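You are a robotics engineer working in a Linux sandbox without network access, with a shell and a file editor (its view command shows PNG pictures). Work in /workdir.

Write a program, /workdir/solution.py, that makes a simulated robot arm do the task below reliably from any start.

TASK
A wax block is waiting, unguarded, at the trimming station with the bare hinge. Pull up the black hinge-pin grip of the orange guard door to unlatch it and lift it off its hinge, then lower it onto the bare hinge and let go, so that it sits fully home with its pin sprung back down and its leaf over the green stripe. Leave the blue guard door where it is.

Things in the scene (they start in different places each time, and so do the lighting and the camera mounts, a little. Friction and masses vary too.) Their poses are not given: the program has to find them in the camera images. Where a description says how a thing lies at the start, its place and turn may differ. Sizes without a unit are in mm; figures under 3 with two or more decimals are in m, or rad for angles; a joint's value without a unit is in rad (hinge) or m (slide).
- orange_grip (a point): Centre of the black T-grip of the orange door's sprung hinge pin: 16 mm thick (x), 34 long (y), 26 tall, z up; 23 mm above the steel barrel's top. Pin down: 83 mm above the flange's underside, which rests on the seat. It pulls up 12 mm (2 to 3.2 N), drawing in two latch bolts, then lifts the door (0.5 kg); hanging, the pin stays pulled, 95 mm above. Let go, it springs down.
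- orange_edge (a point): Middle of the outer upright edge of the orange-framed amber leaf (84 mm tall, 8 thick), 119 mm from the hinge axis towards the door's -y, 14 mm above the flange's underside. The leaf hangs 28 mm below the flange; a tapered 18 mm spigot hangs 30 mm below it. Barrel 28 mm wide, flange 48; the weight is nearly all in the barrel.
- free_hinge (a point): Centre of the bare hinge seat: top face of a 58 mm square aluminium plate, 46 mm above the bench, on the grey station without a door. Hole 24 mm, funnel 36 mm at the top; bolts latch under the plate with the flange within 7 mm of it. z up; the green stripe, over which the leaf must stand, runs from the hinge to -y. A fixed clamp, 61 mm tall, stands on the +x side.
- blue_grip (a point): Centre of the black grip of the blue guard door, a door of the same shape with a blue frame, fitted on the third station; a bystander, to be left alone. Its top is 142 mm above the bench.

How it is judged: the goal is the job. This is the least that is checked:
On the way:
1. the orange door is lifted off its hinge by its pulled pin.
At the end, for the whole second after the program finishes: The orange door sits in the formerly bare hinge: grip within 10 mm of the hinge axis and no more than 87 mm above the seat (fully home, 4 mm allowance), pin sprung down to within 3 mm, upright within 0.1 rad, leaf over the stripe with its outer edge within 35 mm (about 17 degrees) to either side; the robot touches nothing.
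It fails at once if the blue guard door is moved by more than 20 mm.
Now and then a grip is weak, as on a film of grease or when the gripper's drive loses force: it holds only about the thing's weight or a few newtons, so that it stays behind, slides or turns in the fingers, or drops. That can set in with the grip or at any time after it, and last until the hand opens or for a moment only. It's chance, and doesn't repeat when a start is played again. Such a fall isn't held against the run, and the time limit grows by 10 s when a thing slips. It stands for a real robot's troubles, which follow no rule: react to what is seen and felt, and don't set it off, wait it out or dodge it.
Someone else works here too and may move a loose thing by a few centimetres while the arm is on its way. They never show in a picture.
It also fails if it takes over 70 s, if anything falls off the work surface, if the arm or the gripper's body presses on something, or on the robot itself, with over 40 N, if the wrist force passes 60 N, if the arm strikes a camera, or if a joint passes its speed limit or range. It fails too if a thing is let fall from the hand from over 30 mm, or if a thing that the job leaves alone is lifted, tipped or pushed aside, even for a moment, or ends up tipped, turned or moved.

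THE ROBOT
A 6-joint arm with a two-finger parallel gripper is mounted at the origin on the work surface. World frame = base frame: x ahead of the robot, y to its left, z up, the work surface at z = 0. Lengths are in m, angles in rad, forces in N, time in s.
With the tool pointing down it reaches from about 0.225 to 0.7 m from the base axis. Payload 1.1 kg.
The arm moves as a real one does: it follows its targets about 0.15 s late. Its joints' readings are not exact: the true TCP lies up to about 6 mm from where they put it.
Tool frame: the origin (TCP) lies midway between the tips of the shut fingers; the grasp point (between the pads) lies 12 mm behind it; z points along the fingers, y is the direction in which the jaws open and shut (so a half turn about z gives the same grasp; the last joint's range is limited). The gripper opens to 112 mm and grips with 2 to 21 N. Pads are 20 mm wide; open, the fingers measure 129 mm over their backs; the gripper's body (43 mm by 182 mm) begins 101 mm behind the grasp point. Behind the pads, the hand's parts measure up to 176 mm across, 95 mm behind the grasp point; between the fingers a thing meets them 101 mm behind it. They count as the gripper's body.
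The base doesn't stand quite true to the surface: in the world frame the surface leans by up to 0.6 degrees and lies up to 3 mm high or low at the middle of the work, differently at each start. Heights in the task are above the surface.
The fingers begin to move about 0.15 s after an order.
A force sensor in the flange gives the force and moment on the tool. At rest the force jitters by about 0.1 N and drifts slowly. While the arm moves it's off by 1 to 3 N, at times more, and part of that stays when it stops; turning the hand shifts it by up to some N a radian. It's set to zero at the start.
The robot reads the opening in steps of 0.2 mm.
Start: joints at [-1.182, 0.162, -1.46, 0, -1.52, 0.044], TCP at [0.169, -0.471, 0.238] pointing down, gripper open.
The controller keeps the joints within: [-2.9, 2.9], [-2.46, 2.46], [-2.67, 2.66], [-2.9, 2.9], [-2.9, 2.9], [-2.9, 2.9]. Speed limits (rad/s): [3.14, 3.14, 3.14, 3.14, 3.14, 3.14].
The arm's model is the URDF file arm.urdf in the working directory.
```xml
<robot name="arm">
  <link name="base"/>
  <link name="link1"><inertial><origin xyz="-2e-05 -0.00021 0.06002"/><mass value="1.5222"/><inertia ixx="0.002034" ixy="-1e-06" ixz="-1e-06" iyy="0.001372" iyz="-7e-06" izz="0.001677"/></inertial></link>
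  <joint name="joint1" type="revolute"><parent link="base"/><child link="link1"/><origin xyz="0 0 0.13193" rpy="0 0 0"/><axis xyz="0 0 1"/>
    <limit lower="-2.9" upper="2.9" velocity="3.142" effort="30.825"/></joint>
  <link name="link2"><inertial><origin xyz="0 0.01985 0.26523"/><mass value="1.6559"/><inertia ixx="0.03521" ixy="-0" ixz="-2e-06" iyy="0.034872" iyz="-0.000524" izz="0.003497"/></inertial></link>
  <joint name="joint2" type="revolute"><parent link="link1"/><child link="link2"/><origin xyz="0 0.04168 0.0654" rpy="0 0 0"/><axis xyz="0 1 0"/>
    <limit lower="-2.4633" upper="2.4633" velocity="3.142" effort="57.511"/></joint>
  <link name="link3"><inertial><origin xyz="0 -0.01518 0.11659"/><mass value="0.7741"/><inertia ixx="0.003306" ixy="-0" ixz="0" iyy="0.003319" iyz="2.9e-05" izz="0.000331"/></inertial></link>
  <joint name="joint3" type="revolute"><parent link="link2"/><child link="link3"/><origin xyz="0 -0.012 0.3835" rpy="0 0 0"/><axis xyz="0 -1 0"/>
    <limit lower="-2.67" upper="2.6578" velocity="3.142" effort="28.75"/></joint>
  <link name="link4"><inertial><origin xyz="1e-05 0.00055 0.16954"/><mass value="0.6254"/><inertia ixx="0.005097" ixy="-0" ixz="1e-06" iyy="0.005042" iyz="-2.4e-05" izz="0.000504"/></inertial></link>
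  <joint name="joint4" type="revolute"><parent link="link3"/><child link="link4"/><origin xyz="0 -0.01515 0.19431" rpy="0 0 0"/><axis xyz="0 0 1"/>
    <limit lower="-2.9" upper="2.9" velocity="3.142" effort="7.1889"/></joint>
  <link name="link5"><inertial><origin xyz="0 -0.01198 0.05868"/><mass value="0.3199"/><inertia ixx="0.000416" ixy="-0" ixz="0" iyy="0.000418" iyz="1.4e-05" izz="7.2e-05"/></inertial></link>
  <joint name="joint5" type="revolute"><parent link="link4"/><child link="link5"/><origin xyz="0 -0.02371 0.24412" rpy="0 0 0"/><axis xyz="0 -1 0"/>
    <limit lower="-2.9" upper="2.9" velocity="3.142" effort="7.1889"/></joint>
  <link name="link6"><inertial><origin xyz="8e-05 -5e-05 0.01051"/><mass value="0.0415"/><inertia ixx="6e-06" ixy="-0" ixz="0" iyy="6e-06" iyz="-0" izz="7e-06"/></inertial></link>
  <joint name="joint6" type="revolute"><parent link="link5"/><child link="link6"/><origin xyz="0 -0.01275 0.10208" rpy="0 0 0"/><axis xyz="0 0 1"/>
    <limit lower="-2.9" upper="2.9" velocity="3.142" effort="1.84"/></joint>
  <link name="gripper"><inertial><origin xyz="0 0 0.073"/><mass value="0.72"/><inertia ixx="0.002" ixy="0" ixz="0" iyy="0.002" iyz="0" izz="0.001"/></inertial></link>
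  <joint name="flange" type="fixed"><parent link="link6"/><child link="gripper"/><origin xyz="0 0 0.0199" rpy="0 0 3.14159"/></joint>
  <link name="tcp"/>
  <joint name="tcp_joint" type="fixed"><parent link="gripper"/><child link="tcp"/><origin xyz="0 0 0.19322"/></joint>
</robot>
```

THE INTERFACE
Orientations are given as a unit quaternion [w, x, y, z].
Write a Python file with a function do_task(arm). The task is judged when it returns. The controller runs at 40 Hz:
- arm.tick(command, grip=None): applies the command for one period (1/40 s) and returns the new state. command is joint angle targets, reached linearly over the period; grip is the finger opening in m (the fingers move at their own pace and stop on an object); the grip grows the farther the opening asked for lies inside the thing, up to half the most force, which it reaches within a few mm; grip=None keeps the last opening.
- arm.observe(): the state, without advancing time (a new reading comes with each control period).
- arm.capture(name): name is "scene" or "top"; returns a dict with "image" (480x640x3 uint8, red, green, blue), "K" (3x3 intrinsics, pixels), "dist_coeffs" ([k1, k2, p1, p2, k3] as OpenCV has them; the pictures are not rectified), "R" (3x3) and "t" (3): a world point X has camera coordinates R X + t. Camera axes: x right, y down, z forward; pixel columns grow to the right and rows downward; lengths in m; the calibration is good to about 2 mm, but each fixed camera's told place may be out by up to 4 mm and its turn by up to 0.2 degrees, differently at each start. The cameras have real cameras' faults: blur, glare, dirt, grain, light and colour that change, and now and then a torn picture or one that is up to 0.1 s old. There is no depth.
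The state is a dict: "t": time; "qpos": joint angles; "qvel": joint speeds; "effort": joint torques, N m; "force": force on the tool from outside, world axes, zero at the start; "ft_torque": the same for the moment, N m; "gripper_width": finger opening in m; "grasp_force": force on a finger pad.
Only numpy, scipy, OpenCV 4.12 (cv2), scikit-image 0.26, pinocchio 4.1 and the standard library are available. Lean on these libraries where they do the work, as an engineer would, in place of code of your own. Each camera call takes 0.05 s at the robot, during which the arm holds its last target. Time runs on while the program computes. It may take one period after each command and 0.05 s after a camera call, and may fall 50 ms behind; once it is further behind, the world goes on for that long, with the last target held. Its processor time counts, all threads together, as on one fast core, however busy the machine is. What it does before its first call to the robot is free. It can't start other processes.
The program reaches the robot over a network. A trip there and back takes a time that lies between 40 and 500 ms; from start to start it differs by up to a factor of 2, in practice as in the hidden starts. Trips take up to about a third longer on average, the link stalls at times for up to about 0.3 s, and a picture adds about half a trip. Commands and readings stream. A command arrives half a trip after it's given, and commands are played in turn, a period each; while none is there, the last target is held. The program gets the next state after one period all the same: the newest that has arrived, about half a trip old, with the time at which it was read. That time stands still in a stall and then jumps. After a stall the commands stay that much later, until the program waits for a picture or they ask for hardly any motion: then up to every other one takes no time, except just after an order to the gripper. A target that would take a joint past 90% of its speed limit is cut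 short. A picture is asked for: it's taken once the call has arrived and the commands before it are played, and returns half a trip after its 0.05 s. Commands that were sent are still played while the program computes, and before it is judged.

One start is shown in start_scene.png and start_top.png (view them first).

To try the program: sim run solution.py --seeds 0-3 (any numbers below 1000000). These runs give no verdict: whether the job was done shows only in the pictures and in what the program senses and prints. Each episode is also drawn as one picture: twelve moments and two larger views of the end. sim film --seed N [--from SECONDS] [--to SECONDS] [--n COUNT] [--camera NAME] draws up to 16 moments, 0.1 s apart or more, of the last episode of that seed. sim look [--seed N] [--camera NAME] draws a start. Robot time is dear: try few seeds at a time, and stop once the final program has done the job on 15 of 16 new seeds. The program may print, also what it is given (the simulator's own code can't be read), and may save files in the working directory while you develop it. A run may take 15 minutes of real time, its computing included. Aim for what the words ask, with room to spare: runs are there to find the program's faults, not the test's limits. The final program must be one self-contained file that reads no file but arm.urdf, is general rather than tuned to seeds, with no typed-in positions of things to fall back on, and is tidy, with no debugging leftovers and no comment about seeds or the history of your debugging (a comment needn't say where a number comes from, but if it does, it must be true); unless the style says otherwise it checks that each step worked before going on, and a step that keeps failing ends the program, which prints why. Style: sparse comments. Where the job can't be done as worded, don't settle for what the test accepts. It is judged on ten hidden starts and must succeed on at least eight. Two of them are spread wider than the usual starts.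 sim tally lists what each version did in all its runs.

View /workdir/start_scene.png

View /workdir/start_top.png

```bash
cd /workdir; ls -la; sim --help; sim run --help; sim look --help; nproc; python3 -c "import cv2,pinocchio,matplotlib"
```

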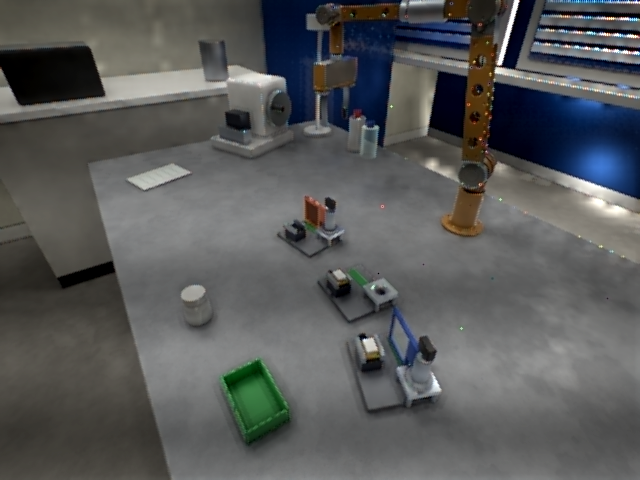

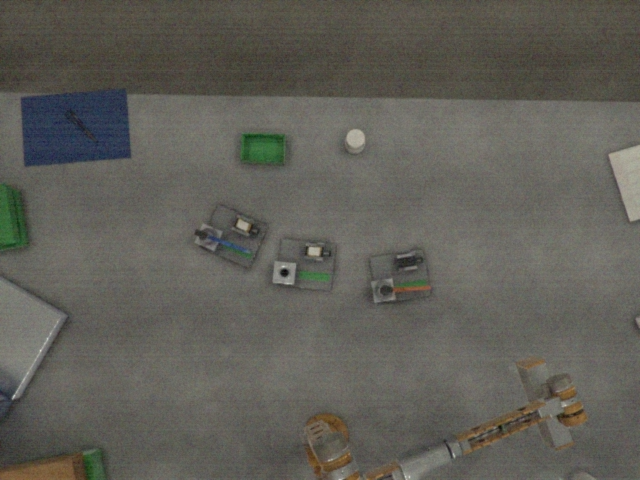

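```text
total 804
drwxr-xr-x  3 agent agent   4096 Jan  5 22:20 .
drwxr-xr-x 23 root  root    4096 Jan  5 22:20 ..
-rw-r--r--  1 agent agent   3012 Jan  1  1970 arm.urdf
drwxr-xr-x  2 agent agent   4096 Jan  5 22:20 pics
-rw-r--r--  1 agent agent 336993 Jan  1  1970 start_scene.png
-rw-r--r--  1 agent agent 464906 Jan  1  1970 start_top.png
usage: sim [-h] {run,look,film,tally} ...

positional arguments:
  {run,look,film,tally}

options:
  -h, --help            show this help message and exit
usage: sim run [-h] [--seeds SEEDS] [--film] program

positional arguments:
  program

options:
  -h, --help     show this help message and exit
  --seeds SEEDS
  --film
usage: sim look [-h] [--seed SEED] [--camera CAMERA]

options:
  -h, --help       show this help message and exit
  --seed SEED
  --camera CAMERA
4
Traceback (most recent call last):
  File "<string>", line 1, in <module>
    import cv2,pinocchio,matplotlib
ModuleNotFoundError: No module named 'matplotlib'
```

```bash
cd /workdir; mkdir -p data; cat > cap.py <<'E'
import numpy as np, pickle, os, time
def do_task(arm):
    out={'scene':[], 'top':[]}
    ts=[arm.observe()['t']]
    for i in range(5):
        for n in out:
            out[n].append(arm.capture(n)); ts.append(arm.observe()['t'])
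    print(np.round(ts,2)); print(arm.observe())
    for n in out: print({k:np.round(v,4).tolist() for k,v in out[n][0].items() if k!='image'})
    key='%.5f'%out['top'][0]['t'][0]
    print('KEY',key)
    pickle.dump(out,open('data/c_%s.pkl'%key,'wb'))
E
time sim run cap.py --seeds 0-5; ls data pics
```

```text
seed 0: ran (4.58 s)
  peaks (forces smoothed over 0.04 s; joint_speed as a share of its limit): {'wrist_N': 0.02, 'joint_speed': 0.0}
  printed:
    [0.   0.23 0.57 0.92 1.23 1.57 1.88 2.22 2.52 2.86 3.19]
    {'t': 3.1917, 'qpos': array([-1.17966139,  0.16148681, -1.46654549,  0.00288728, -1.51720263,
            0.04378537]), 'qvel': array([-8.38945385e-04,  1.61717065e-04,  3.13554400e-04, -3.10225623e-04,
           -1.03468622e-04, -9.85731418e-06]), 'effort': array([ -0.08655081, -11.87125376,   7.74924415,  -0.42324832,
             0.01430395,  -0.03966917]), 'force': array([ 0.35098379, -0.12953216, -0.28143729]), 'ft_torque': array([ 0.00044405, -0.00846502,  0.00410559]), 'grasp_force': 0.0, 'gripper_width': 0.111639}
    {'K': [[348.6667, 0.0, 319.8333], [0.0, 348.6667, 239.8333], [0.0, 0.0, 1.0]], 'dist_coeffs': [0.0, 0.0, 0.0, 0.0, 0.0], 'R': [[-0.8427, 0.5383, 0.0103], [0.3152, 0.5088, -0.8011], [-0.4364, -0.6718, -0.5985]], 't': [0.4347, -0.0605, 1.1121]}
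    {'K': [[605.0667, 0.0, 336.3], [0.0, 605.0667, 253.7667], [0.0, 0.0, 1.0]], 'dist_coeffs': [-0.0024, 0.0, 0.0, 0.0, 0.0], 'R': [[-0.0059, -1.0, -0.0043], [-0.9964, 0.0063, -0.0847], [0.0847, 0.0038, -0.9964]], 't': [-0.0247, 0.5299, 1.6324]}
    KEY -0.02468
seed 1: ran (4.97 s)
  peaks (forces smoothed over 0.04 s; joint_speed as a share of its limit): {'wrist_N': 0.13, 'joint_speed': 0.0}
  printed:
    [0.   0.25 0.62 0.98 1.35 1.71 2.08 2.44 2.83 3.2  3.57]
    {'t': 3.5667, 'qpos': array([-1.18455703,  0.16147181, -1.46651412,  0.00290218, -1.51718242,
            0.04367457]), 'qvel': array([ 4.19326530e-05, -2.15746712e-04,  1.04344702e-04,  5.81611186e-04,
            6.35692531e-04, -4.65890732e-04]), 'effort': array([  0.08579697, -12.03145298,   7.70001223,  -0.44148984,
             0.02627628,   0.03908759]), 'force': array([-0.22646537,  0.23192184, -0.1076338 ]), 'ft_torque': array([-0.00664424,  0.00940432,  0.00251823]), 'grasp_force': 0.0, 'gripper_width': 0.111639}
    {'K': [[348.6667, 0.0, 319.8333], [0.0, 348.6667, 239.8333], [0.0, 0.0, 1.0]], 'dist_coeffs': [0.0, 0.0, 0.0, 0.0, 0.0], 'R': [[-0.8257, 0.564, 0.0125], [0.3179, 0.4835, -0.8156], [-0.466, -0.6695, -0.5785]], 't': [0.4208, -0.0706, 1.0887]}
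    {'K': [[605.0667, 0.0, 336.3], [0.0, 605.0667, 253.7667], [0.0, 0.0, 1.0]], 'dist_coeffs': [-0.0024, 0.0, 0.0, 0.0, 0.0], 'R': [[-0.0202, -0.9998, -0.0017], [-0.9963, 0.0203, -0.0834], [0.0834, -0.0, -0.9965]], 't': [-0.0035, 0.5281, 1.654]}
    KEY -0.00346
seed 2: ran (5.28 s)
  peaks (forces smoothed over 0.04 s; joint_speed as a share of its limit): {'wrist_N': 0.06, 'joint_speed': 0.0}
  printed:
    [0.   0.28 0.68 1.08 1.48 1.85 2.28 2.71 3.07 3.48 3.85]
    {'t': 3.85, 'qpos': array([-1.17966292,  0.16147454, -1.4599032 ,  0.00290478, -1.5175587 ,
            0.04388096]), 'qvel': array([-7.63675527e-05, -9.78141696e-05,  3.30277728e-04,  2.07895856e-04,
           -9.69764447e-05,  8.17707862e-04]), 'effort': array([ -0.04261651, -12.04794193,   9.04625746,  -0.43997237,
            -0.12511503,   0.10806875]), 'force': array([ 0.14783827, -0.14279301,  0.15623909]), 'ft_torque': array([-0.007008 ,  0.0048607,  0.0047067]), 'grasp_force': 0.0, 'gripper_width': 0.111639}
    {'K': [[348.6667, 0.0, 319.8333], [0.0, 348.6667, 239.8333], [0.0, 0.0, 1.0]], 'dist_coeffs': [0.0, 0.0, 0.0, 0.0, 0.0], 'R': [[-0.8363, 0.5479, -0.0199], [0.3327, 0.4783, -0.8127], [-0.4357, -0.6863, -0.5823]], 't': [0.4558, -0.0715, 1.1121]}
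    {'K': [[605.0667, 0.0, 336.3], [0.0, 605.0667, 253.7667], [0.0, 0.0, 1.0]], 'dist_coeffs': [-0.0024, 0.0, 0.0, 0.0, 0.0], 'R': [[0.0149, -0.9998, 0.013], [-0.9958, -0.016, -0.0902], [0.0904, -0.0116, -0.9958]], 't': [-0.0367, 0.532, 1.6521]}
    KEY -0.03669
seed 3: ran (4.88 s)
  peaks (forces smoothed over 0.04 s; joint_speed as a share of its limit): {'wrist_N': 0.13, 'joint_speed': 0.0}
  printed:
    [0.   0.24 0.6  0.97 1.31 1.68 2.01 2.38 2.74 3.12 3.48]
    {'t': 3.4833, 'qpos': array([-1.1795969 ,  0.16147801, -1.46653753,  0.00287057, -1.52029103,
            0.04273966]), 'qvel': array([-0.00065557, -0.00037511,  0.00048888,  0.00024839, -0.00025354,
            0.00023618]), 'effort': array([-9.16537950e-02, -1.20585931e+01,  7.74149965e+00, -4.44921155e-01,
           -1.42077909e-01, -6.67660166e-03]), 'force': array([ 0.06903612, -0.41254023, -0.50659494]), 'ft_torque': array([-0.01301886,  0.00593383, -0.00376651]), 'grasp_force': 0.0, 'gripper_width': 0.111639}
    {'K': [[348.6667, 0.0, 319.8333], [0.0, 348.6667, 239.8333], [0.0, 0.0, 1.0]], 'dist_coeffs': [0.0, 0.0, 0.0, 0.0, 0.0], 'R': [[-0.8341, 0.5515, -0.0129], [0.3357, 0.4888, -0.8052], [-0.4378, -0.6759, -0.5929]], 't': [0.4497, -0.0756, 1.1027]}
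    {'K': [[605.0667, 0.0, 336.3], [0.0, 605.0667, 253.7667], [0.0, 0.0, 1.0]], 'dist_coeffs': [-0.0024, 0.0, 0.0, 0.0, 0.0], 'R': [[0.0234, -0.9997, -0.0088], [-0.9968, -0.0226, -0.0764], [0.0762, 0.0106, -0.997]], 't': [-0.013, 0.508, 1.6583]}
    KEY -0.01297
seed 4: ran (5.48 s)
  peaks (forces smoothed over 0.04 s; joint_speed as a share of its limit): {'wrist_N': 0.11, 'joint_speed': 0.0}
  printed:
    [0.   0.29 0.7  1.13 1.54 1.98 2.41 2.84 3.24 3.63 3.97]
    {'t': 3.9667, 'qpos': array([-1.18455845,  0.1614873 , -1.46651796,  0.00278641, -1.52028611,
            0.04362319]), 'qvel': array([ 1.65327566e-04,  1.21594662e-05, -1.77237097e-04, -3.89078386e-04,
           -3.05716980e-04,  4.37524416e-04]), 'effort': array([ 5.95997070e-02, -1.19864615e+01,  7.68833040e+00, -3.08871621e-01,
           -1.10404420e-01, -1.01030725e-03]), 'force': array([0.3047747 , 0.21136973, 0.0012116 ]), 'ft_torque': array([-0.00034855, -0.01339964, -0.00482719]), 'grasp_force': 0.0, 'gripper_width': 0.111639}
    {'K': [[348.6667, 0.0, 319.8333], [0.0, 348.6667, 239.8333], [0.0, 0.0, 1.0]], 'dist_coeffs': [0.0, 0.0, 0.0, 0.0, 0.0], 'R': [[-0.8194, 0.5733, -0.003], [0.3266, 0.4625, -0.8243], [-0.4712, -0.6764, -0.5662]], 't': [0.4088, -0.0619, 1.1361]}
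    {'K': [[605.0667, 0.0, 336.3], [0.0, 605.0667, 253.7667], [0.0, 0.0, 1.0]], 'dist_coeffs': [-0.0024, 0.0, 0.0, 0.0, 0.0], 'R': [[0.0133, -0.9999, -0.0086], [-0.996, -0.0125, -0.0884], [0.0883, 0.0097, -0.996]], 't': [-0.0155, 0.5332, 1.6589]}
    KEY -0.01548
seed 5: ran (4.48 s)
  peaks (forces smoothed over 0.04 s; joint_speed as a share of its limit): {'wrist_N': 0.41, 'joint_speed': 0.0}
  printed:
    [0.   0.22 0.53 0.85 1.16 1.48 1.8  2.14 2.47 2.77 3.09]
    {'t': 3.0917, 'qpos': array([-1.17965322,  0.164695  , -1.46645966,  0.00285866, -1.51745239,
            0.04385849]), 'qvel': array([-2.87976320e-04, -1.91966554e-04, -8.07470258e-04,  6.57171718e-04,
           -3.37071332e-04,  3.65407243e-05]), 'effort': array([ 0.04334834, -9.83455158,  7.70237144, -0.47635212, -0.19376371,
            0.09511498]), 'force': array([-0.07250607, -0.52865102, -0.11047415]), 'ft_torque': array([-0.0399034 ,  0.00505888, -0.00108406]), 'grasp_force': 0.0, 'gripper_width': 0.111639}
    {'K': [[348.6667, 0.0, 319.8333], [0.0, 348.6667, 239.8333], [0.0, 0.0, 1.0]], 'dist_coeffs': [0.0, 0.0, 0.0, 0.0, 0.0], 'R': [[-0.8563, 0.5158, 0.0249], [0.285, 0.5123, -0.8101], [-0.4307, -0.6867, -0.5857]], 't': [0.4626, -0.0367, 1.0902]}
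    {'K': [[605.0667, 0.0, 336.3], [0.0, 605.0667, 253.7667], [0.0, 0.0, 1.0]], 'dist_coeffs': [-0.0024, 0.0, 0.0, 0.0, 0.0], 'R': [[-0.0148, -0.9999, 0.0038], [-0.9966, 0.0145, -0.0809], [0.0808, -0.005, -0.9967]], 't': [-0.0178, 0.5183, 1.6453]}
    KEY -0.01781
6 run
data:
c_-0.00346.pkl
c_-0.01297.pkl
c_-0.01548.pkl
c_-0.01781.pkl
c_-0.02468.pkl
c_-0.03669.pkl

pics:

real	0m13.635s
user	0m0.024s
sys	0m0.004s
```

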